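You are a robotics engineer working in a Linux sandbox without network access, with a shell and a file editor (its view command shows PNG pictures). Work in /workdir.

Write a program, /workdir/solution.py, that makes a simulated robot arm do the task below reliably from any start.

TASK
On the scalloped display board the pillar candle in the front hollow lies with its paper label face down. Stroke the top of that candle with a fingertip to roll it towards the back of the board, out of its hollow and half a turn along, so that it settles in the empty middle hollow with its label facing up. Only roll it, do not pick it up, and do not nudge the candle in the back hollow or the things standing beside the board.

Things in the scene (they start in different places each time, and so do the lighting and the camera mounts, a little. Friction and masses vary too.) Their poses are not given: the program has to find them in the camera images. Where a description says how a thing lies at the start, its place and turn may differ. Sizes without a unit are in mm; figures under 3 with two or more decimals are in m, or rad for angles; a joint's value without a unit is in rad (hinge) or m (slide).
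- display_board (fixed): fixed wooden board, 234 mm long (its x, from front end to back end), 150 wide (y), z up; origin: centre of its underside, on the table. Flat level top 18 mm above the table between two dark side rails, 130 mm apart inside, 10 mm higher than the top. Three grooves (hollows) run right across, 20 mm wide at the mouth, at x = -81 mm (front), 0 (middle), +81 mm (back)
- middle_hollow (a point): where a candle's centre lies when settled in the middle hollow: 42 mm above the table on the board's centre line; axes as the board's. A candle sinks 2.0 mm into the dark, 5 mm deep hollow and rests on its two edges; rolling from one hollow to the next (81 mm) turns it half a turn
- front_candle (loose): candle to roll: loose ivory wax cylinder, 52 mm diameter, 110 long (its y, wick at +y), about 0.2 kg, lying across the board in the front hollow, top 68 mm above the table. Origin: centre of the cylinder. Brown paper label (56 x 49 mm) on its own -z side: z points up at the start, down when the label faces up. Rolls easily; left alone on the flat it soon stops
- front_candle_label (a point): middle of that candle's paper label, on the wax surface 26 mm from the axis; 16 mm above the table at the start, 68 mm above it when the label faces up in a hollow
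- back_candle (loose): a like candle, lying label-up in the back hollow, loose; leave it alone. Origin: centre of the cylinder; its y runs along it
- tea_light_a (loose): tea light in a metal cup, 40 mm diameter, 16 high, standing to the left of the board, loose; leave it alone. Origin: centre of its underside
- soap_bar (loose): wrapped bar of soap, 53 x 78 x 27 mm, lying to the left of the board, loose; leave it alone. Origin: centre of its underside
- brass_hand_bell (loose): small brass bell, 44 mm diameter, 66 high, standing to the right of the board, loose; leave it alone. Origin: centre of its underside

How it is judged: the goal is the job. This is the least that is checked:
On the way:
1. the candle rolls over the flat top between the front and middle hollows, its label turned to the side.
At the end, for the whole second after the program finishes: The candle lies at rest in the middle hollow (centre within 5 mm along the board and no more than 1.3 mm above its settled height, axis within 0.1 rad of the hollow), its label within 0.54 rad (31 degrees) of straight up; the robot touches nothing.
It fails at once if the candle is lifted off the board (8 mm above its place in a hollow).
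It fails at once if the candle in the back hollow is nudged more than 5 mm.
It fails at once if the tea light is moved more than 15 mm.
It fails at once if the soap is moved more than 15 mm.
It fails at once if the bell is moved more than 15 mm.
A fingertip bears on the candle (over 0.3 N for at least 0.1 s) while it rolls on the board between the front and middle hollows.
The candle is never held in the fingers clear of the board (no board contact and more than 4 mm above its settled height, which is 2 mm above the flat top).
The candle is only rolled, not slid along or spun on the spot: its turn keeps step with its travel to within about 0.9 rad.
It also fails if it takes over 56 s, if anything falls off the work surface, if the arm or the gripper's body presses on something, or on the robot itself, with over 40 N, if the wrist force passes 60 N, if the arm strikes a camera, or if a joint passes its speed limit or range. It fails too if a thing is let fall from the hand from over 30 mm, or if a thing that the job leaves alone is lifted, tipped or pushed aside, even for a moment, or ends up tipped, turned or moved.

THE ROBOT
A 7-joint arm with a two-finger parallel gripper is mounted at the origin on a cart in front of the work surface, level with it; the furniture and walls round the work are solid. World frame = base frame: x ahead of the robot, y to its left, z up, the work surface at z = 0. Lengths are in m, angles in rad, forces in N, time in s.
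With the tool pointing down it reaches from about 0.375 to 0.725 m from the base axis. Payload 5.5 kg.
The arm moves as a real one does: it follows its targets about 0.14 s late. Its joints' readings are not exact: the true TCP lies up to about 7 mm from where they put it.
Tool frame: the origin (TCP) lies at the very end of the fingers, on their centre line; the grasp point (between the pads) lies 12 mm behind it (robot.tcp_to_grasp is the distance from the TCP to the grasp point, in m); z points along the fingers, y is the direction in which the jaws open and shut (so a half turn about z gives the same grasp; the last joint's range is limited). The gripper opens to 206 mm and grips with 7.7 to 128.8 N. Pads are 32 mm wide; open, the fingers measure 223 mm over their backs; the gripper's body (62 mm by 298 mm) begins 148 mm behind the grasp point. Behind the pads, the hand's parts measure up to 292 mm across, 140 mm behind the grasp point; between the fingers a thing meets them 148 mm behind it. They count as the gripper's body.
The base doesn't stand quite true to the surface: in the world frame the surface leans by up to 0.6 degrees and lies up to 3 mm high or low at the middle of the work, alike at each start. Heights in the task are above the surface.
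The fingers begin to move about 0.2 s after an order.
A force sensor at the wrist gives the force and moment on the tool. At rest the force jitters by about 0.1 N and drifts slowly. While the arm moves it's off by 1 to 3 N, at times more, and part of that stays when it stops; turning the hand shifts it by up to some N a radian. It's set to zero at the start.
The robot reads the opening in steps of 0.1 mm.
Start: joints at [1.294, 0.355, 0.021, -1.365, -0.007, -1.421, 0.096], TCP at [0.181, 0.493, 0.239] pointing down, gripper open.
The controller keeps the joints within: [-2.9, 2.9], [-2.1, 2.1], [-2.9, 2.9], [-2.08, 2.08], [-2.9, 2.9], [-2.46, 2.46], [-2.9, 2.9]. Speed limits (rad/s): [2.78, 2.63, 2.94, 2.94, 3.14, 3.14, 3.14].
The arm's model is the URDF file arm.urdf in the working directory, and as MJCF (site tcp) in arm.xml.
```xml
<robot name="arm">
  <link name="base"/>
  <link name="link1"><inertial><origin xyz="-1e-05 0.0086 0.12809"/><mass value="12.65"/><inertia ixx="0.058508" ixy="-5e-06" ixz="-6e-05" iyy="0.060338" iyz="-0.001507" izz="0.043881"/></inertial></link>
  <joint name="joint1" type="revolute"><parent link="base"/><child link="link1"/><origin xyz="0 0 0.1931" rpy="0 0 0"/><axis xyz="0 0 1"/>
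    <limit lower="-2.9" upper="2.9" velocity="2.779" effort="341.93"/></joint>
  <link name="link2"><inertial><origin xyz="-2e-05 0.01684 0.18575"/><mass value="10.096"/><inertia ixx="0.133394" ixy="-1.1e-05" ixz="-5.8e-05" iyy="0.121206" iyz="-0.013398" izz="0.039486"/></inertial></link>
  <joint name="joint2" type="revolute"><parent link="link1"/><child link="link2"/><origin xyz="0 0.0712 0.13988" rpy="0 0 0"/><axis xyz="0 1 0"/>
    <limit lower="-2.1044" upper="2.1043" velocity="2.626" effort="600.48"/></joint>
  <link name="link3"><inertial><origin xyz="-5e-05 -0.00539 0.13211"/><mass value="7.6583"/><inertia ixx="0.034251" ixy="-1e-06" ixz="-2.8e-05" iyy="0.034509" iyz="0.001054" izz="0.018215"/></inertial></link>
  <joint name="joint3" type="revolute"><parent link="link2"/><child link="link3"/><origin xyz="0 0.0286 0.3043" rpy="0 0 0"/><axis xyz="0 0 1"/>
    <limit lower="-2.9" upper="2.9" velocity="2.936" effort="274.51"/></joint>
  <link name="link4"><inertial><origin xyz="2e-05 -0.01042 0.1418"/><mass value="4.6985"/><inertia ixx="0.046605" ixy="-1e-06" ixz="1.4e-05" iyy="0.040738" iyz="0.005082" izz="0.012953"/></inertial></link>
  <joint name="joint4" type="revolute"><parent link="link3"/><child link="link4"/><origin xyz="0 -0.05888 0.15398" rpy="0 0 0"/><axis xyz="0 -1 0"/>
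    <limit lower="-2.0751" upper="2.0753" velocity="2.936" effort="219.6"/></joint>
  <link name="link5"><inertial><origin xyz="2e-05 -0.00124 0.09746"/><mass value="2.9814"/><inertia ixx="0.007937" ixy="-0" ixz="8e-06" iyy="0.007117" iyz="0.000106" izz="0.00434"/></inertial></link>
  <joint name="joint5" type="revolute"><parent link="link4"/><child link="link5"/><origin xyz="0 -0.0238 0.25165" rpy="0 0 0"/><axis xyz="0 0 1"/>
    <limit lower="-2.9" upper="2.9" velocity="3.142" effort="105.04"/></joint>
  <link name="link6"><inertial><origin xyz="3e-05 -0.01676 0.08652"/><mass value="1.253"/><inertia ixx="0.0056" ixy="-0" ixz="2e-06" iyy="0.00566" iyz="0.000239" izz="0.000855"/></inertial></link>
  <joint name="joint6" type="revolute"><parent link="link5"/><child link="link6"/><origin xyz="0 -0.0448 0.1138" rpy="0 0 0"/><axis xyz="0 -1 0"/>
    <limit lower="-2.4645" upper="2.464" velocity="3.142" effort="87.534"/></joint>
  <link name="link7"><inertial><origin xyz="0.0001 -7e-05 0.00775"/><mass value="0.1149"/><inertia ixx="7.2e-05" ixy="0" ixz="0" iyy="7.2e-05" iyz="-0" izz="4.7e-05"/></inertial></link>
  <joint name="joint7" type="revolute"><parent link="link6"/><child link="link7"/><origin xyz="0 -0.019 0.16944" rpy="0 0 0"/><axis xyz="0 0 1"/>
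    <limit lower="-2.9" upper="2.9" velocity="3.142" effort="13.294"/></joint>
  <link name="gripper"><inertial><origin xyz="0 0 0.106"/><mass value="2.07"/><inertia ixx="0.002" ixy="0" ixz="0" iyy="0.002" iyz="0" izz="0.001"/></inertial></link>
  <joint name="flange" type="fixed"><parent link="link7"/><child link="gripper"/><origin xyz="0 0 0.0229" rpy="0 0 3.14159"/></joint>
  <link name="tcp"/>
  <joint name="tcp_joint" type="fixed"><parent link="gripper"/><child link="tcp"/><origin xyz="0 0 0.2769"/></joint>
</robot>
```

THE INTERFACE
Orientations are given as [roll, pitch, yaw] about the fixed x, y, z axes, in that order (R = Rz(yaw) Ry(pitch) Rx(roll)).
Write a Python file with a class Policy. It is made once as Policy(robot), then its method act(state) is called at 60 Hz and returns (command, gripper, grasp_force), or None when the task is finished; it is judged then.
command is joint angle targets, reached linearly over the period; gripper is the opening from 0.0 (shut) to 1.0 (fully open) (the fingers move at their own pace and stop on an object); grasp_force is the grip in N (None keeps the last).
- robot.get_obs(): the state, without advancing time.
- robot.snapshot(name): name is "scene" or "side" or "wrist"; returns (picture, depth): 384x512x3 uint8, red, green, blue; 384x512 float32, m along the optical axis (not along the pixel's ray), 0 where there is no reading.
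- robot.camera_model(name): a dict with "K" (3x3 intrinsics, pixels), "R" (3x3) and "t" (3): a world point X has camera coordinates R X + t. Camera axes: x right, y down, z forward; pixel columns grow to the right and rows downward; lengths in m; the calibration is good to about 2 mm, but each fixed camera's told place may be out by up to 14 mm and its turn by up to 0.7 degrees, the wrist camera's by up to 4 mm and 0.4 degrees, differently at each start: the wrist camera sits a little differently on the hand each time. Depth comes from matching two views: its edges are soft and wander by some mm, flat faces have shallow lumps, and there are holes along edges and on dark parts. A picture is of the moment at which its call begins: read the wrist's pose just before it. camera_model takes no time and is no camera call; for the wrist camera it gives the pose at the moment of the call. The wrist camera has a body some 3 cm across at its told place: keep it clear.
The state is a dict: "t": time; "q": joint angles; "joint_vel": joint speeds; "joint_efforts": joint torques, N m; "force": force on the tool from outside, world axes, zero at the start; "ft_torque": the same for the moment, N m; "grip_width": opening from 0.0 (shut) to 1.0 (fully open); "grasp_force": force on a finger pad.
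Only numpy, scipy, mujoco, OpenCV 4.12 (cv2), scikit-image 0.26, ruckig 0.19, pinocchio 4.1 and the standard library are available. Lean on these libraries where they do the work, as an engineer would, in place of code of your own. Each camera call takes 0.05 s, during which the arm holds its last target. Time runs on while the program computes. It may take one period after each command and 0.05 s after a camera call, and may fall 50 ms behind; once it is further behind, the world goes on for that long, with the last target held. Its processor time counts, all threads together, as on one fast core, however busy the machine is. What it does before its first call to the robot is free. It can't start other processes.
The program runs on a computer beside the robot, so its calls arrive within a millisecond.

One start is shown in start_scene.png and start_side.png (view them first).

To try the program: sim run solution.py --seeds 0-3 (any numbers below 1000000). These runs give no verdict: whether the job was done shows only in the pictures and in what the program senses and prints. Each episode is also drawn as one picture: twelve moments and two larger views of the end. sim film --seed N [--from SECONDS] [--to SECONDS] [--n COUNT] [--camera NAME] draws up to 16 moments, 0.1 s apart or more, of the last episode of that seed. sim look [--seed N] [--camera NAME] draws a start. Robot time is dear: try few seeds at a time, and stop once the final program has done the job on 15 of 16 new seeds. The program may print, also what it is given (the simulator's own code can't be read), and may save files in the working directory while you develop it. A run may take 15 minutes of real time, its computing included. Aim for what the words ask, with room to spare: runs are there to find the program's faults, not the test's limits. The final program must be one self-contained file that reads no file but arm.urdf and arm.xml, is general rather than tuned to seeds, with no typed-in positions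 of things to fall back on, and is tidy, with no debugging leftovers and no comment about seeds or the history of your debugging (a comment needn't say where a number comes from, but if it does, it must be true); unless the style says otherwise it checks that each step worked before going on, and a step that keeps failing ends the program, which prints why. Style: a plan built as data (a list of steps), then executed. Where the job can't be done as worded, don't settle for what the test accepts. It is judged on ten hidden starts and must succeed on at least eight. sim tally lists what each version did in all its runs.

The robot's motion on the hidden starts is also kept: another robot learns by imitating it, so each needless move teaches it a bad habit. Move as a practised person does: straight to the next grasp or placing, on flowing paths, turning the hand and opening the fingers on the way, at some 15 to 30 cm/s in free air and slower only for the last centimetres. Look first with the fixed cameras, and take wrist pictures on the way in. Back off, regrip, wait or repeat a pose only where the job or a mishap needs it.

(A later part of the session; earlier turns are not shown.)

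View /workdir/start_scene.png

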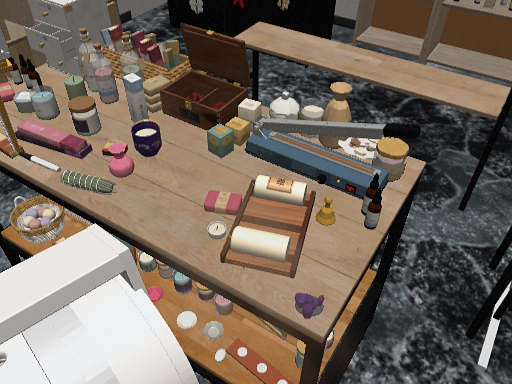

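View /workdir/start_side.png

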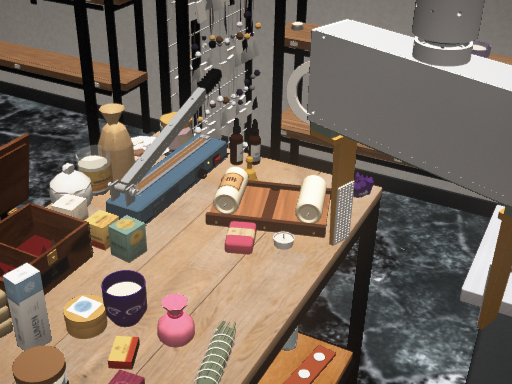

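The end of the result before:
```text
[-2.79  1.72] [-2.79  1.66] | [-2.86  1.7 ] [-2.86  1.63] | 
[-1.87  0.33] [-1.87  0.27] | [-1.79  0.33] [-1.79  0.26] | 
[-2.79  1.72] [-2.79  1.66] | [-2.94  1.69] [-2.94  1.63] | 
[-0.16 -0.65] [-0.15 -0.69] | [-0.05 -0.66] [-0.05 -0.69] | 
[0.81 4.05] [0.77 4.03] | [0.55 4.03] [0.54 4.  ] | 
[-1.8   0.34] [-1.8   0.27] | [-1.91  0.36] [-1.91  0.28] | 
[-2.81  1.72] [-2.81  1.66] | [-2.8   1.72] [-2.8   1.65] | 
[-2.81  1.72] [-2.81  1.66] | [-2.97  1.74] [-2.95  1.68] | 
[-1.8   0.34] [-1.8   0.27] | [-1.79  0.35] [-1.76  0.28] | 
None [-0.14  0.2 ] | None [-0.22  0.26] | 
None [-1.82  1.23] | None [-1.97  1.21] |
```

```bash
cd /workdir; sim run solution.py --seeds 200-207 | grep -v drawn | grep -v printed
```

```text
seed 200: ran (8.28 s, 0.05 s of it while the program computed)
  peaks (forces smoothed over 0.04 s; joint_speed as a share of its limit): {'wrist_N': 12.86, 'joint_speed': 0.26}
    Candle -0.3 mm from the middle hollow, axis -0.005 rad, label +0.20 rad.
    Done: the candle lies label-up in the middle hollow.
seed 201: ran (8.47 s)
  peaks (forces smoothed over 0.04 s; joint_speed as a share of its limit): {'wrist_N': 7.22, 'joint_speed': 0.19}
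    Candle +0.5 mm from the middle hollow, axis +0.003 rad, label +0.12 rad.
    Done: the candle lies label-up in the middle hollow.
seed 202: ran (8.68 s)
  peaks (forces smoothed over 0.04 s; joint_speed as a share of its limit): {'wrist_N': 11.23, 'joint_speed': 0.2}
    Candle +0.0 mm from the middle hollow, axis +0.004 rad, label +0.17 rad.
    Done: the candle lies label-up in the middle hollow.
seed 203: ran (8.57 s)
  peaks (forces smoothed over 0.04 s; joint_speed as a share of its limit): {'wrist_N': 11.19, 'joint_speed': 0.19}
    Candle -0.6 mm from the middle hollow, axis -0.003 rad, label +0.09 rad.
    Done: the candle lies label-up in the middle hollow.
seed 204: ran (8.56 s, 0.07 s of it while the program computed)
  peaks (forces smoothed over 0.04 s; joint_speed as a share of its limit): {'wrist_N': 9.98, 'joint_speed': 0.21}
    Candle -0.3 mm from the middle hollow, axis -0.001 rad, label +0.19 rad.
    Done: the candle lies label-up in the middle hollow.
seed 205: ran (8.59 s, 0.07 s of it while the program computed)
  peaks (forces smoothed over 0.04 s; joint_speed as a share of its limit): {'wrist_N': 11.77, 'joint_speed': 0.21}
    Candle -0.0 mm from the middle hollow, axis -0.002 rad, label +0.15 rad.
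    Done: the candle lies label-up in the middle hollow.
seed 206: ran (8.46 s, 0.07 s of it while the program computed)
  peaks (forces smoothed over 0.04 s; joint_speed as a share of its limit): {'wrist_N': 13.45, 'joint_speed': 0.2}
    Candle -0.6 mm from the middle hollow, axis -0.001 rad, label +0.13 rad.
    Done: the candle lies label-up in the middle hollow.
seed 207: ran (8.64 s, 0.06 s of it while the program computed)
  peaks (forces smoothed over 0.04 s; joint_speed as a share of its limit): {'wrist_N': 11.15, 'joint_speed': 0.19}
    Candle +0.1 mm from the middle hollow, axis -0.000 rad, label +0.17 rad.
    Done: the candle lies label-up in the middle hollow.
8 run
```

```bash
cd /workdir; sim run solution.py --seeds 208-215 | grep -v drawn | grep -v printed; python3 - <<'E'
import cv2,glob,numpy as np
ims=[]
for s in range(200,216):
    im=cv2.imread(sorted(glob.glob('pics/film_*_%d.png'%s))[-1]);ims.append(np.hstack([cv2.resize(im[675:,:600],(400,300))]))
cv2.imwrite('a.png',np.vstack([np.hstack(ims[i:i+4]) for i in range(0,16,4)]))
E
sim film --seed 200 --from 2.3 --to 8.2 --n 16 --camera side; sim tally; cat solution.py
```

View /workdir/a.png

```text
seed 208: ran (8.23 s)
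  peaks (forces smoothed over 0.04 s; joint_speed as a share of its limit): {'wrist_N': 8.43, 'joint_speed': 0.18}
    Candle -0.2 mm from the middle hollow, axis +0.001 rad, label +0.11 rad.
    Done: the candle lies label-up in the middle hollow.
seed 209: ran (8.18 s)
  peaks (forces smoothed over 0.04 s; joint_speed as a share of its limit): {'wrist_N': 6.32, 'joint_speed': 0.32}
    Candle -0.0 mm from the middle hollow, axis -0.000 rad, label +0.21 rad.
    Done: the candle lies label-up in the middle hollow.
seed 210: ran (8.63 s)
  peaks (forces smoothed over 0.04 s; joint_speed as a share of its limit): {'wrist_N': 9.99, 'joint_speed': 0.22}
    Candle -0.3 mm from the middle hollow, axis +0.006 rad, label +0.13 rad.
    Done: the candle lies label-up in the middle hollow.
seed 211: ran (8.43 s)
  peaks (forces smoothed over 0.04 s; joint_speed as a share of its limit): {'wrist_N': 14.69, 'joint_speed': 0.19}
    Candle -0.0 mm from the middle hollow, axis -0.003 rad, label +0.09 rad.
    Done: the candle lies label-up in the middle hollow.
seed 212: ran (8.43 s)
  peaks (forces smoothed over 0.04 s; joint_speed as a share of its limit): {'wrist_N': 14.17, 'joint_speed': 0.19}
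    Candle -0.6 mm from the middle hollow, axis -0.007 rad, label +0.13 rad.
    Done: the candle lies label-up in the middle hollow.
seed 213: ran (8.26 s, 0.06 s of it while the program computed)
  peaks (forces smoothed over 0.04 s; joint_speed as a share of its limit): {'wrist_N': 10.92, 'joint_speed': 0.22}
    Candle +0.0 mm from the middle hollow, axis -0.005 rad, label +0.15 rad.
    Done: the candle lies label-up in the middle hollow.
seed 214: ran (8.78 s, 0.08 s of it while the program computed)
  peaks (forces smoothed over 0.04 s; joint_speed as a share of its limit): {'wrist_N': 14.64, 'joint_speed': 0.2}
    Candle +0.0 mm from the middle hollow, axis -0.004 rad, label +0.09 rad.
    Done: the candle lies label-up in the middle hollow.
seed 215: ran (8.83 s)
  peaks (forces smoothed over 0.04 s; joint_speed as a share of its limit): {'wrist_N': 16.29, 'joint_speed': 0.21}
    Candle -0.3 mm from the middle hollow, axis -0.005 rad, label +0.16 rad.
    Done: the candle lies label-up in the middle hollow.
8 run
picture: /workdir/pics/part_1_200.png
version 1, probe.py: 6 runs, on seeds 0-5; peak wrist force 0 N, highest fall 0 mm, largest shift of a thing to be left alone 0 mm
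version 2, exp1.py: 1 runs, on seeds 1; peak wrist force 12 N, highest fall 0 mm, largest shift of a thing to be left alone 0 mm
version 3, dev.py: 2 runs, on seeds 1-2; peak wrist force 29 N, highest fall 0 mm, largest shift of a thing to be left alone 0 mm
version 4, dev2.py: 1 runs, on seeds 2; peak wrist force 26 N, highest fall 0 mm, largest shift of a thing to be left alone 0 mm
version 5, dev.py: 4 runs, on seeds 1-4; peak wrist force 17 N, highest fall 0 mm, largest shift of a thing to be left alone 0 mm
version 6, dev3.py: 2 runs, on seeds 1-2; peak wrist force 12 N, highest fall 0 mm, largest shift of a thing to be left alone 0 mm
version 7, solution.py: 8 runs, on seeds 100-107; peak wrist force 12 N, highest fall 0 mm, largest shift of a thing to be left alone 0 mm
version 8, dev.py: 2 runs, on seeds 103,106; peak wrist force 4 N, highest fall 0 mm, largest shift of a thing to be left alone 0 mm
version 9, solution.py as it stands: 16 runs, on seeds 200-215; peak wrist force 16 N, highest fall 0 mm, largest shift of a thing to be left alone 0 mm
"""Roll the front candle into the middle hollow with one stroke of the closed fingertips.

The fingertip does not slip on the wax. Its leading edge lands just behind the candle's top,
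the top passes under its flat end, and its trailing edge lets the candle down into the hollow.
The hand follows the path of that rolling contact; the wrist force trims its height.
"""
from collections import deque, namedtuple

import cv2
import mujoco
import numpy as np
import ruckig
from scipy.optimize import least_squares
from scipy.spatial.transform import Rotation

DT = 1 / 60
UP = np.array([0.0, 0.0, 1.0])

# Candle and board (m, rad)
RADIUS = 0.026
LENGTH = 0.110
PITCH = 0.081                       # from one hollow to the next
AXIS_HEIGHT = 0.042                 # of a settled candle, above the table
HALF_MOUTH = 0.010
EDGE_TURN = np.arcsin(HALF_MOUTH / RADIUS)      # turn about a hollow's edge, in or out
FULL_TURN = 2 * EDGE_TURN + (PITCH - 2 * HALF_MOUTH) / RADIUS

# Hand, in the tool frame (m)
TIP_HALF = 0.016                    # half the fingertip's length along tool x
BODY_EDGE = np.array([0.031, 0.0, -0.1677])     # lower edge of the body's face below the camera

# Motion
FREE_LIMITS = (0.28, 0.5, 2.0)      # speed, acceleration, jerk
STROKE_LIMITS = (0.055, 0.06, 0.3)
LANDING_SPEED = 0.02
RELEASE_SPEED = 0.015
GLIDE = np.array([0.006, 0.0, -0.0015])     # the tip lands moving forward: a joint that reverses sticks
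LOOK_DISTANCES = (0.14, 0.03)       # path left to go when the wrist pictures are taken
LIFT = 0.06
RELEASE_TURN = FULL_TURN - 0.10     # well past the middle hollow's edge
LANDING_RANGE = (0.45, 0.95)        # angle behind the candle's top at which the tip may land

# Contact: soft on the fingertip's edges, stiff on its flat end
EDGE_STIFFNESS = 1500.0             # N/m
FLAT_STIFFNESS = 18000.0
EDGE_PRESS = 0.0015                 # how far the tip is aimed into the wax (m)
FLAT_PRESS = 0.00035
EDGE_TRIM_RATE = 1.5                # 1/s, at which an error of pressure is taken out
FLAT_TRIM_RATE = 3.5
MAX_TRIM = 0.0035
TOUCH_FORCE = 1.0
MAX_FORCE = 32.0
GRIP_FORCE = 20.0

# Accepted result (m, rad)
SETTLED_ALONG = 0.004
SETTLED_SKEW = 0.07
LABEL_TILT = 0.45
MAX_ATTEMPTS = 3

Step = namedtuple("Step", "name run needed", defaults=[lambda: True])
Stroke = namedtuple("Stroke", "points press flatness")


class StepFailed(Exception):
    """A step's check did not hold; the message says why."""


# ---------------------------------------------------------------- geometry

def yaw_matrix(yaw):
    c, s = np.cos(yaw), np.sin(yaw)
    return np.array([[c, -s, 0.0], [s, c, 0.0], [0.0, 0.0, 1.0]])


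def smoothstep(u):
    u = np.clip(u, 0.0, 1.0)
    return u * u * (3 - 2 * u)


class Frame(namedtuple("Frame", "origin yaw")):
    """A level frame whose x is the rolling direction."""

    def local(self, points):
        return (points - self.origin) @ yaw_matrix(self.yaw)

    def world(self, points):
        return self.origin + self.vector(points)

    def vector(self, vectors):
        return np.asarray(vectors) @ yaw_matrix(self.yaw).T


def axis_path(turn):
    """Travel and rise of the candle's axis once it has turned so far from the front hollow."""
    leave = np.clip(turn, 0, EDGE_TURN) - EDGE_TURN
    enter = np.clip(turn - (FULL_TURN - EDGE_TURN), 0, EDGE_TURN)
    flat = np.clip(turn - EDGE_TURN, 0, FULL_TURN - 2 * EDGE_TURN)
    travel = HALF_MOUTH + RADIUS * (np.sin(leave) + flat + np.sin(enter))
    rise = RADIUS * (np.cos(leave) + np.cos(enter) - 1 - np.cos(EDGE_TURN))
    return travel, rise


def plan_stroke(travelled):
    """TCP positions, relative to the candle's present centre, that roll it into the middle hollow.

    With each goes the depth of the press and the flatness of the contact (1 on the tip's flat end).
    """
    turns = np.linspace(0, FULL_TURN, 200)
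    start = min(np.interp(travelled, axis_path(turns)[0], turns), FULL_TURN - EDGE_TURN)
    turns = np.linspace(start, RELEASE_TURN, 200)
    flat_turn = 2 * TIP_HALF / RADIUS
    landing = np.clip((RELEASE_TURN - start - flat_turn) / 2 + 0.05, *LANDING_RANGE)
    swept = turns - start - landing
    on_flat = np.clip(swept, 0, flat_turn)
    bearing = swept - on_flat       # of the contact, ahead of the candle's top
    press = FLAT_PRESS + (EDGE_PRESS - FLAT_PRESS) * smoothstep((abs(bearing) - 0.1) / 0.5)
    travel, rise = axis_path(turns)
    x = travel - travel[0] + (RADIUS - press) * np.sin(bearing) + RADIUS * on_flat - TIP_HALF
    z = rise - rise[0] + (RADIUS - press) * np.cos(bearing)
    return Stroke(np.c_[x, np.zeros_like(x), z], press, 1 - smoothstep(abs(bearing) / 0.15))


def trim_speed(force, press, flatness):
    """Upward speed that brings the fingertip's load to the one planned for this point of the stroke."""
    on_edge = EDGE_TRIM_RATE * np.clip(force / EDGE_STIFFNESS - press, -EDGE_PRESS, EDGE_PRESS)
    on_flat = FLAT_TRIM_RATE * (force / FLAT_STIFFNESS - press)
    return flatness * on_flat + (1 - flatness) * on_edge


def bezier(a, b, c, d):
    u = np.linspace(0, 1, 400)[:, None]
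    return (1 - u) ** 3 * a + 3 * (1 - u) ** 2 * u * b + 3 * (1 - u) * u ** 2 * c + u ** 3 * d


class Motion:
    """Jerk-limited travel along a polyline."""

    def __init__(self, points, limits, start_speed=0.0, end_speed=0.0):
        self.points = points
        self.arc = np.r_[0, np.cumsum(np.linalg.norm(np.diff(points, axis=0), axis=1))]
        self.length = self.arc[-1]
        request = ruckig.InputParameter(1)
        request.current_position, request.current_velocity = [0.0], [start_speed]
        request.target_position, request.target_velocity = [self.length], [end_speed]
        request.max_velocity, request.max_acceleration, request.max_jerk = ([v] for v in limits)
        self.profile = ruckig.Trajectory(1)
        ruckig.Ruckig(1).calculate(request, self.profile)
        self.duration = self.profile.duration

    def at(self, time):
        """Position, and distance gone, at this time."""
        gone = self.profile.at_time(min(time, self.duration))[0][0]
        return np.array([np.interp(gone, self.arc, axis) for axis in self.points.T]), gone


class Arm:
    """Kinematics with the tool pointing down. Joint 3 stays put, which keeps the arm in a plane."""

    MOVING = [0, 1, 3, 4, 5, 6]

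    def __init__(self):
        self.model = mujoco.MjModel.from_xml_path("arm.xml")
        self.data = mujoco.MjData(self.model)
        self.site = self.model.site("tcp").id

    def pose(self, q):
        self.data.qpos[:] = q
        mujoco.mj_kinematics(self.model, self.data)
        return self.data.site_xpos[self.site].copy(), self.data.site_xmat[self.site].reshape(3, 3).copy()

    def solve(self, position, yaw, q):
        goal = yaw_matrix(yaw) @ np.diag([1.0, -1.0, -1.0])
        q, jacobian = q.copy(), np.zeros((6, 7))
        for _ in range(3):
            at, turn = self.pose(q)
            mujoco.mj_comPos(self.model, self.data)
            mujoco.mj_jacSite(self.model, self.data, jacobian[:3], jacobian[3:], self.site)
            error = np.r_[position - at, Rotation.from_matrix(goal @ turn.T).as_rotvec()]
            q[self.MOVING] += np.linalg.solve(jacobian[:, self.MOVING], error)
        low, high = self.model.jnt_range.T
        if np.any(q < low + 0.01) or np.any(q > high - 0.01):
            raise StepFailed("the path is out of the arm's reach")
        return q


# ---------------------------------------------------------------- vision

def point_cloud(camera, picture, depth, stride=1):
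    """World points and their colours."""
    rows, cols = (stride * index for index in np.nonzero(depth[::stride, ::stride]))
    K, d = camera["K"], depth[rows, cols]
    local = np.c_[(cols - K[0, 2]) / K[0, 0] * d, (rows - K[1, 2]) / K[1, 1] * d, d]
    return (local - camera["t"]) @ camera["R"], picture[rows, cols].astype(np.float32)


def is_wax(colours):
    red, green, blue = colours.T
    return (red > 70) & (green > 0.86 * red) & (blue > 0.66 * red) & (blue < 1.08 * red)


def level_with_table(points):
    """The points with z measured from the table's plane."""
    near = points[np.abs(points[:, 2]) < 0.04][::5]
    counts, edges = np.histogram(near[:, 2], 20)
    plane = np.array([0.0, 0.0, edges[counts.argmax():][:2].mean()])
    design = np.c_[near[:, :2], np.ones(len(near))]
    for tolerance in (0.010, 0.006, 0.004):
        inliers = np.abs(near[:, 2] - design @ plane) < tolerance
        plane = np.linalg.lstsq(design[inliers], near[inliers, 2], rcond=None)[0]
    return np.c_[points[:, :2], points[:, 2] - points[:, :2] @ plane[:2] - plane[2]]


def match_board(points, colours):
    """Best match, seen from above, of two parallel candles with the board's top between them."""
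    cell = 0.007
    corner = points[:, :2].min(axis=0)
    cells = ((points[:, :2] - corner) / cell).astype(int)
    height = points[:, 2]
    wax, top = np.zeros((2, *(cells.max(axis=0) + 1)), np.float32)
    wax[tuple(cells[is_wax(colours) & (height > 0.040) & (height < 0.078)].T)] = 1
    top[tuple(cells[(height > 0.011) & (height < 0.026)].T)] = 1
    offsets = np.moveaxis(np.mgrid[-18:19, -18:19], 0, -1) * cell
    best_score, best = 0.0, None
    for yaw in np.radians(np.arange(-90, 90, 12)):
        x, y = np.moveaxis(offsets @ yaw_matrix(yaw)[:2, :2], -1, 0)
        score = 1.0
        for layer, band in ((wax, abs(x - PITCH) < RADIUS), (wax, abs(x + PITCH) < RADIUS),
                            (top, abs(x) < PITCH - RADIUS)):
            kernel = (band & (abs(y) < LENGTH / 2)).astype(np.float32)
            score = score * cv2.filter2D(layer, -1, kernel / kernel.sum(), borderType=cv2.BORDER_CONSTANT)
        peak = np.unravel_index(score.argmax(), score.shape)
        if score[peak] > best_score:
            best_score = score[peak]
            best = Frame(np.r_[corner + (np.array(peak) + 0.5) * cell, AXIS_HEIGHT], yaw)
    if best_score < 0.12:
        raise StepFailed("no board with two candles in view")
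    return best


def fit_candle(points, guess):
    """Frame at the centre of the lying candle near the guess."""
    points = points[np.all(np.abs(guess.local(points)) < (0.055, 0.095, 0.045), axis=1)]
    frame = guess
    for tolerance in (0.014, 0.006, 0.003):
        x, y, z = frame.local(points).T
        on = (abs(np.hypot(x, z) - RADIUS) < tolerance) & (z > 0.004) & (abs(y) < 0.075)
        if on.sum() < 80:
            raise StepFailed("too little of the candle is visible")
        ends = np.percentile(y[on], [1, 99])
        on &= abs(y - ends.mean()) < 0.45 * LENGTH
        x, y, z = x[on], y[on] - ends.mean(), z[on]
        dx, dz, turn = least_squares(lambda p: np.hypot(x - p[0] + p[2] * y, z - p[1]) - RADIUS,
                                     np.zeros(3), loss="soft_l1", f_scale=0.001, max_nfev=8).x
        frame = Frame(frame.world([dx, ends.mean(), dz]), frame.yaw + turn)
    if not 0.75 * LENGTH < ends[1] - ends[0] < 1.15 * LENGTH:
        raise StepFailed("the thing seen is not as long as the candle")
    return frame


def label_bearings(points, colours, candle):
    """Angles from the top of the label's points, and the label's share of the candle's middle."""
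    x, y, z = candle.local(points).T
    band = (abs(np.hypot(x, z) - RADIUS) < 0.004) & (abs(y) < 0.026) & (z > 0)
    red, _, blue = colours.T
    label = band & ~is_wax(colours) & (blue > 0.25 * red)
    return np.arctan2(x[label], z[label]), label.sum() / max(band.sum(), 1)


def locate_board(points, colours):
    """Frame at the middle hollow, x towards the candle whose label is up, from a fixed camera."""
    reach = np.hypot(points[:, 0], points[:, 1])
    near = (points[:, 0] > 0) & (reach > 0.25) & (reach < 0.9) & (np.abs(points[:, 2]) < 0.12)
    points, colours = level_with_table(points[near]), colours[near]
    rough = match_board(points, colours)
    candles = [fit_candle(points, Frame(rough.world([x, 0, 0]), rough.yaw)) for x in (-PITCH, PITCH)]
    shares = [label_bearings(points, colours, candle)[1] for candle in candles]
    if abs(shares[1] - shares[0]) < 0.2:
        raise StepFailed("cannot tell which candle has its label down")
    yaw = np.mean([candle.yaw for candle in candles])
    if shares[0] > shares[1]:
        candles.reverse()
        yaw -= np.copysign(np.pi, yaw)
    front = Frame(np.r_[candles[0].origin[:2], AXIS_HEIGHT], yaw)
    return Frame(front.world([PITCH, 0, 0]), yaw)


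def wrist_camera_error(camera, picture, points, colours, tcp, tool):
    """World offset of the wrist camera's points, from where it sees the closed hand."""
    x, y, z = ((points - tcp) @ tool).T
    finger = (abs(x - TIP_HALF) < 0.008) & (abs(y) < 0.02) & (abs(z + 0.04) < 0.025)
    body = (abs(x - BODY_EDGE[0]) < 0.008) & (abs(y) < 0.05) & (z < BODY_EDGE[2] - 0.006)
    if finger.sum() < 20 or body.sum() < 200:
        raise StepFailed("the wrist camera does not see the closed fingers")

    # Red minus blue, which glare leaves unchanged, tells the ochre fingers from grey pads and body.
    warmth = colours[:, 0] - colours[:, 2]
    finger &= warmth >= np.percentile(warmth[finger], 40)

    # It falls at the body's lower edge, whose ray meets the body's face at the edge's height.
    pixel = camera["K"] @ (camera["R"] @ (tcp + tool @ BODY_EDGE) + camera["t"])
    col, row = (pixel[:2] / pixel[2]).astype(int)
    first = row - 22
    red, _, blue = picture[first:row + 23, col - 45:col + 45].mean(axis=1).T
    steps = -np.diff(red - blue)
    around = np.clip(steps.argmax(), 1, len(steps) - 2) + np.arange(-1, 2)
    edge_row = first + 0.5 + np.average(around, weights=np.maximum(steps[around], 1e-6))
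    ray = tool.T @ camera["R"].T @ np.linalg.solve(camera["K"], [col, edge_row, 1.0])
    eye = tool.T @ (-camera["R"].T @ camera["t"] - tcp)
    edge = eye + ray * (np.median(x[body]) - eye[0]) / ray[0]

    error = np.array([np.median(x[finger]) - TIP_HALF, 0.0, edge[2] - BODY_EDGE[2]])
    if np.abs(error).max() > 0.008:
        raise StepFailed("the wrist camera's view of the hand is implausible")
    return tool @ error


def locate_rolled_candle(points, board):
    """The candle that lies somewhere from the front hollow to the middle one."""
    x, y, z = board.local(points).T
    crown = (x > -PITCH - 0.05) & (x < 0.03) & (abs(y) < 0.05) & (z > 0.014) & (z < 0.038)
    if crown.sum() < 50:
        raise StepFailed("no candle between the front and middle hollows")
    return fit_candle(points, Frame(board.world([np.median(x[crown]), 0, 0]), board.yaw))


# ---------------------------------------------------------------- policy

class Policy:
    def __init__(self, robot):
        self.arm = Arm()
        self.robot = robot
        self.state = self.q = self.target = self.yaw = None
        self.board = None           # frame at the middle hollow
        self.candle = None          # frame at the centre of the candle to roll
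        self.untouched = True       # until it is touched, the candle marks the front hollow
        self.recent_forces = deque(maxlen=12)

        lift = Step("lift the finger", self.lift, self.is_low)
        job = [
            Step("reach behind the candle", self.reach, self.is_short),
            Step("stroke the candle", self.stroke, self.is_short),
            lift,
            Step("confirm the result", self.confirm),
        ]
        self.plan = [Step("find the board", self.find_board), *job]
        self.recovery = [lift, Step("find the candle again", self.settle_and_look), *job]
        self.commands = self.execute()

    def act(self, state):
        self.state = state
        self.recent_forces.append(state["force"])
        if self.q is None:
            self.q = np.array(state["q"])
            self.target, tool = self.arm.pose(self.q)
            self.yaw = np.arctan2(tool[1, 0], tool[0, 0])
        q = next(self.commands, None)
        return None if q is None else (q, 0.0, GRIP_FORCE)

    def execute(self):
        for attempt in range(1, MAX_ATTEMPTS + 1):
            try:
                for step in self.plan if self.board is None else self.recovery:
                    if step.needed():
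                        yield from step.run()
            except StepFailed as failure:
                print(f"Attempt {attempt}: could not {step.name}: {failure}.")
            else:
                print("Done: the candle lies label-up in the middle hollow.")
                return
        if self.is_low():
            yield from self.lift()
        print(f"Giving up after {MAX_ATTEMPTS} attempts.")

    # ---- helpers

    def is_low(self):
        return self.board is not None and self.board.local(self.target)[2] < RADIUS + 0.8 * LIFT

    def is_short(self):
        return self.board.local(self.candle.origin)[0] < -SETTLED_ALONG

    def command(self, position, yaw):
        self.q = self.arm.solve(position, yaw, self.q)
        self.target, self.yaw = position, yaw
        return self.q

    def ticks(self, duration):
        """The time since the start at which each coming command is due."""
        start, elapsed = self.robot.get_obs()["t"], 0.0
        while elapsed < duration:
            elapsed = self.robot.get_obs()["t"] - start + DT
            yield elapsed

    def guarded_force(self, zero):
        force = self.state["force"] - zero
        if np.linalg.norm(force) > MAX_FORCE:
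            raise StepFailed(f"the hand meets {np.linalg.norm(force):.0f} N")
        return force

    def planned_stroke(self):
        return plan_stroke(self.board.local(self.candle.origin)[0] + PITCH)

    def glide_start(self):
        """The pose (x, y, z, yaw) from which the tip glides onto the candle."""
        return np.r_[self.candle.world(self.planned_stroke().points[0] - GLIDE), self.candle.yaw]

    def look(self):
        """Update the candle's frame from a wrist picture; returns the scene's points and colours."""
        tcp, tool = self.arm.pose(self.robot.get_obs()["q"])
        camera = self.robot.camera_model("wrist")
        picture, depth = self.robot.snapshot("wrist")
        points, colours = point_cloud(camera, picture, depth, stride=2)
        points = points - wrist_camera_error(camera, picture, points, colours, tcp, tool)
        x, y, z = ((points - tcp) @ tool).T
        off_finger = (abs(x) > TIP_HALF + 0.003) | (abs(y) > 0.02) | (z > 0.01)
        points, colours = points[off_finger], colours[off_finger]
        self.candle = locate_rolled_candle(points, self.board)
        if self.untouched:
            self.board = Frame(self.candle.world([PITCH, 0, 0]), self.candle.yaw)
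        return points, colours

    # ---- steps

    def find_board(self):
        reasons = []
        for name in ("scene", "side"):
            try:
                self.board = locate_board(*point_cloud(self.robot.camera_model(name), *self.robot.snapshot(name)))
            except StepFailed as failure:
                reasons.append(f"{name} camera: {failure}")
                yield self.q
            else:
                self.candle = Frame(self.board.world([-PITCH, 0, 0]), self.board.yaw)
                return
        raise StepFailed("; ".join(reasons))

    def reach(self):
        """One curve down to just behind the candle, corrected by wrist pictures on the way."""
        goal, start, start_yaw, zero = self.glide_start(), self.target, self.yaw, self.state["force"]
        run_in = goal[:3] - self.candle.vector(6 * GLIDE)
        heading = 0.4 * start[:2] + 0.6 * run_in[:2]
        # Swinging round the base at the present radius keeps the elbow off its limit.
        over = np.r_[heading * np.hypot(*start[:2]) / np.hypot(*heading), start[2]]
        motion = Motion(bezier(start, over, run_in, goal[:3]), FREE_LIMITS, end_speed=LANDING_SPEED)
        looks = list(LOOK_DISTANCES)
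        corrections = []            # (time it was found, change of the goal pose); each is eased in
        for time in self.ticks(motion.duration):
            position, gone = motion.at(time)
            pose = np.r_[position, start_yaw + (goal[3] - start_yaw) * smoothstep(time / (0.8 * motion.duration))]
            for since, change in corrections:
                pose += change * smoothstep((time - since) / (0.9 * (motion.duration - since)))
            yield self.command(pose[:3], pose[3])
            self.guarded_force(zero)
            if looks and motion.length - gone < looks[0]:
                looks.pop(0)
                before = self.glide_start()
                self.look()
                corrections.append((time, self.glide_start() - before))

    def stroke(self):
        """Glide onto the candle and follow the rolling contact, trimming the height to keep a light load."""
        self.untouched = False
        stroke = self.planned_stroke()
        path = np.vstack([self.target, self.candle.world(stroke.points)])
        motion = Motion(path, STROKE_LIMITS, LANDING_SPEED, RELEASE_SPEED)
        zero, trim, loaded_time = None, 0.0, 0.0
        for time in self.ticks(motion.duration):
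            yield self.command(motion.at(time)[0] + trim * UP, self.yaw)
            along = self.candle.local(self.arm.pose(self.state["q"])[0])[0]
            if zero is None or along < stroke.points[0, 0] - 0.6 * GLIDE[0]:
                zero = np.mean(self.recent_forces, axis=0)
            load = self.guarded_force(zero)[2]
            if along > stroke.points[0, 0]:
                press, flatness = (np.interp(along, stroke.points[:, 0], v) for v in (stroke.press, stroke.flatness))
                trim += trim_speed(load, press, flatness) * DT
                loaded_time += DT * (load > TOUCH_FORCE)
            if abs(trim) > MAX_TRIM:
                raise StepFailed("the candle is not where the fingertip expects it")
        if loaded_time < 0.1:
            raise StepFailed("the fingertip felt nothing")

    def lift(self):
        """Rise clear of the candles, drawing back a little from the one in the back hollow."""
        goal = np.r_[self.target[:2], self.board.origin[2] + RADIUS + LIFT] - self.board.vector([0.02, 0, 0])
        rise = (goal[2] - self.target[2]) * UP
        motion = Motion(bezier(self.target, self.target + rise / 2, goal - rise / 5, goal), FREE_LIMITS)
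        for time in self.ticks(motion.duration):
            yield self.command(motion.at(time)[0], self.yaw)

    def settle_and_look(self):
        """Let the arm catch up with its target, then take a wrist picture."""
        for _ in self.ticks(0.15):
            yield self.q
        return self.look()

    def confirm(self):
        points, colours = yield from self.settle_and_look()
        along, skew = self.board.local(self.candle.origin)[0], self.candle.yaw - self.board.yaw
        bearings, share = label_bearings(points, colours, self.candle)
        tilt = np.percentile(bearings, [3, 97]).mean() if share > 0.2 else np.pi
        print(f"Candle {1e3 * along:+.1f} mm from the middle hollow, axis {skew:+.3f} rad, label {tilt:+.2f} rad.")
        if abs(along) > SETTLED_ALONG or abs(skew) > SETTLED_SKEW:
            raise StepFailed("the candle has not settled in the middle hollow")
        if abs(tilt) > LABEL_TILT:
            raise StepFailed("the label does not face up")
```

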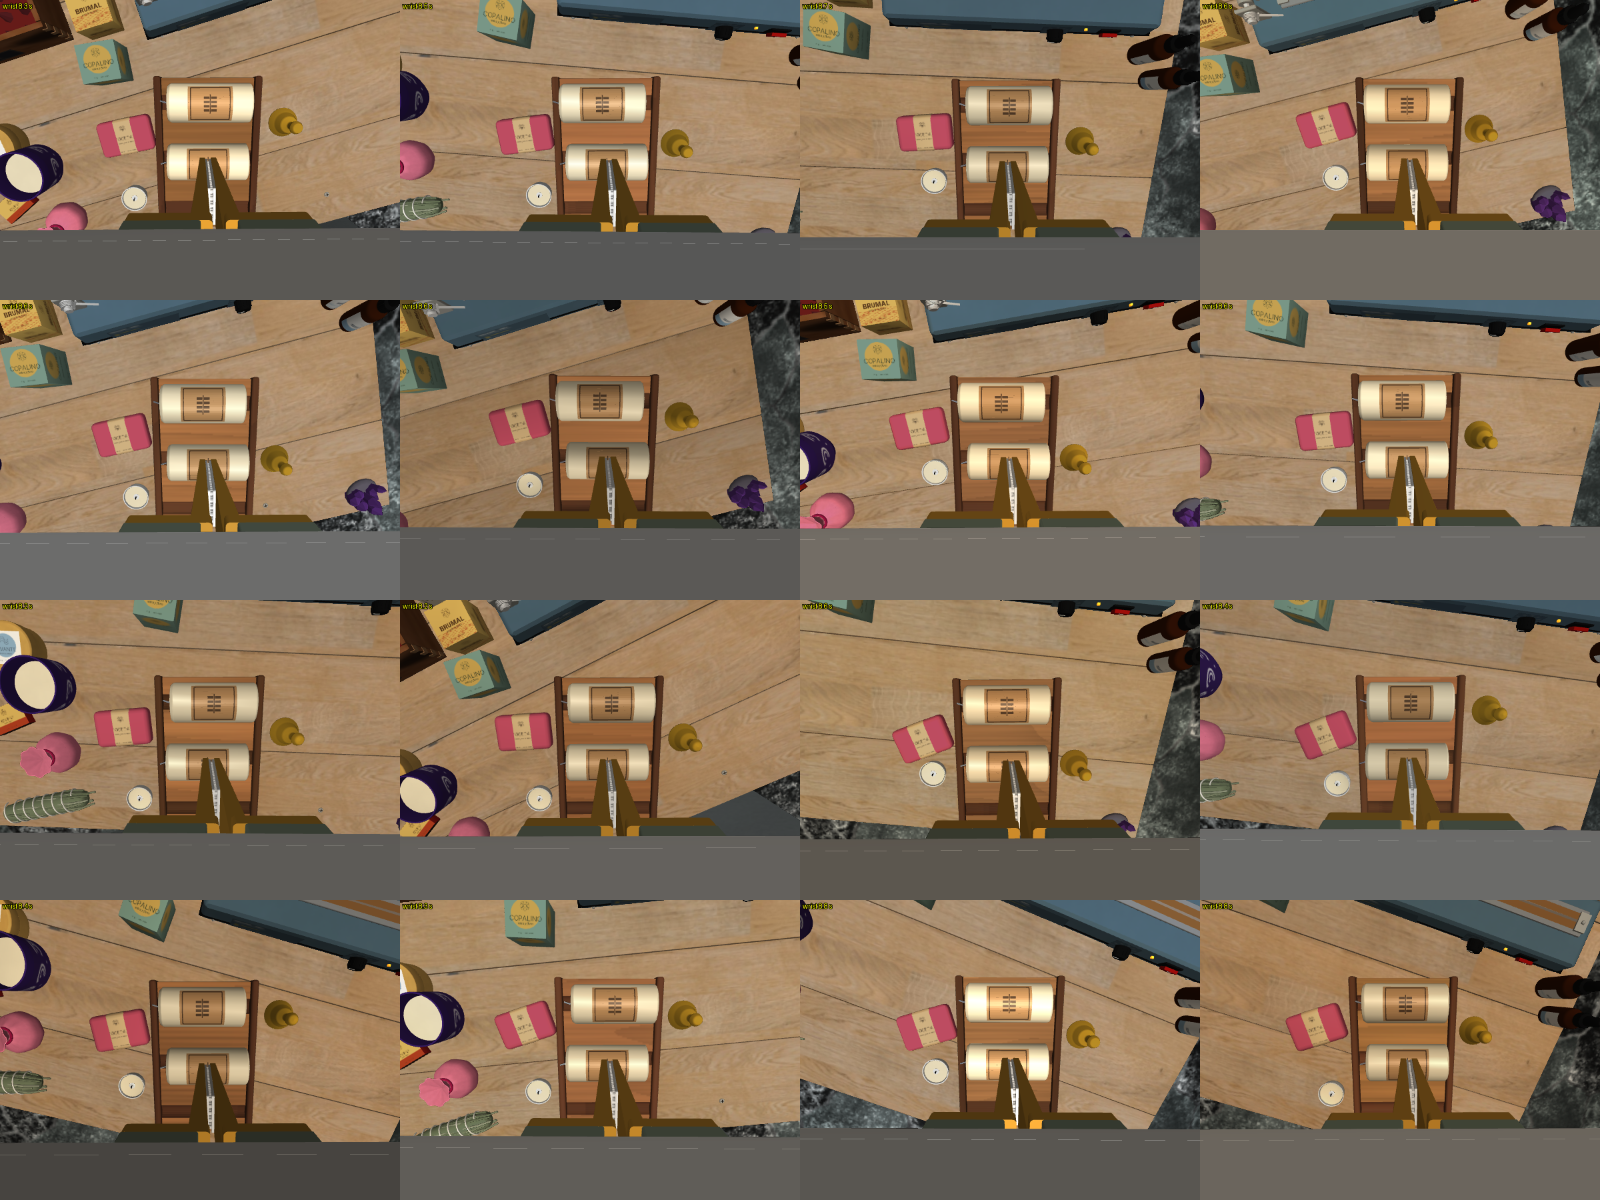

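```bash
cd /workdir; sim film --seed 209 --from 6.7 --to 8.15 --n 12 --camera wrist; mkdir -p dev; mv dev.py dev2.py dev3.py ed.py exp1.py off*.py old.py per.py pl.py probe.py tail.py v*.py a.png b.png c.png data dev/; rm -rf __pycache__; ls . pics | head -20
```

View /workdir/pics/part_1_200.png

View /workdir/pics/part_2_209.png

```text
picture: /workdir/pics/part_2_209.png
.:
arm.urdf
arm.xml
dev
pics
solution.py
start_scene.png
start_side.png

pics:
film_10_2.png
film_14_1.png
film_14_2.png
film_14_3.png
film_14_4.png
film_16_1.png
film_16_2.png
film_24_100.png
film_24_101.png
film_24_102.png
```

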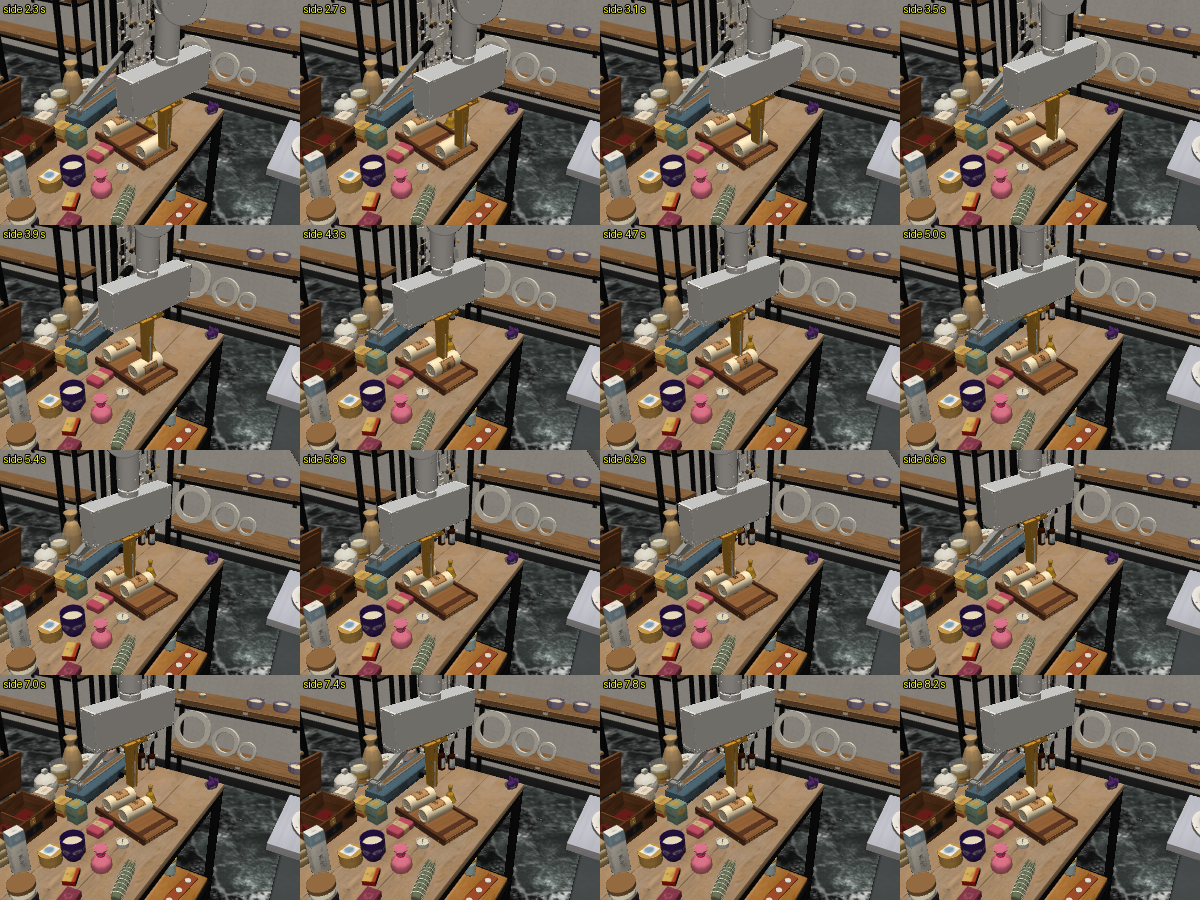

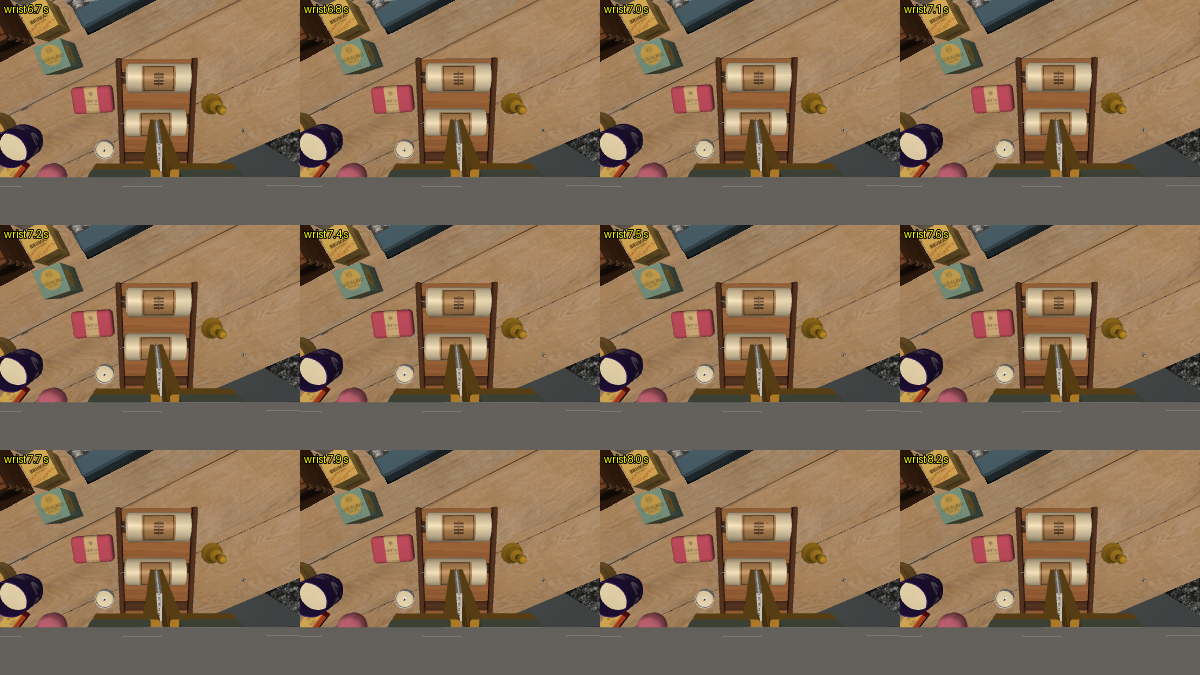

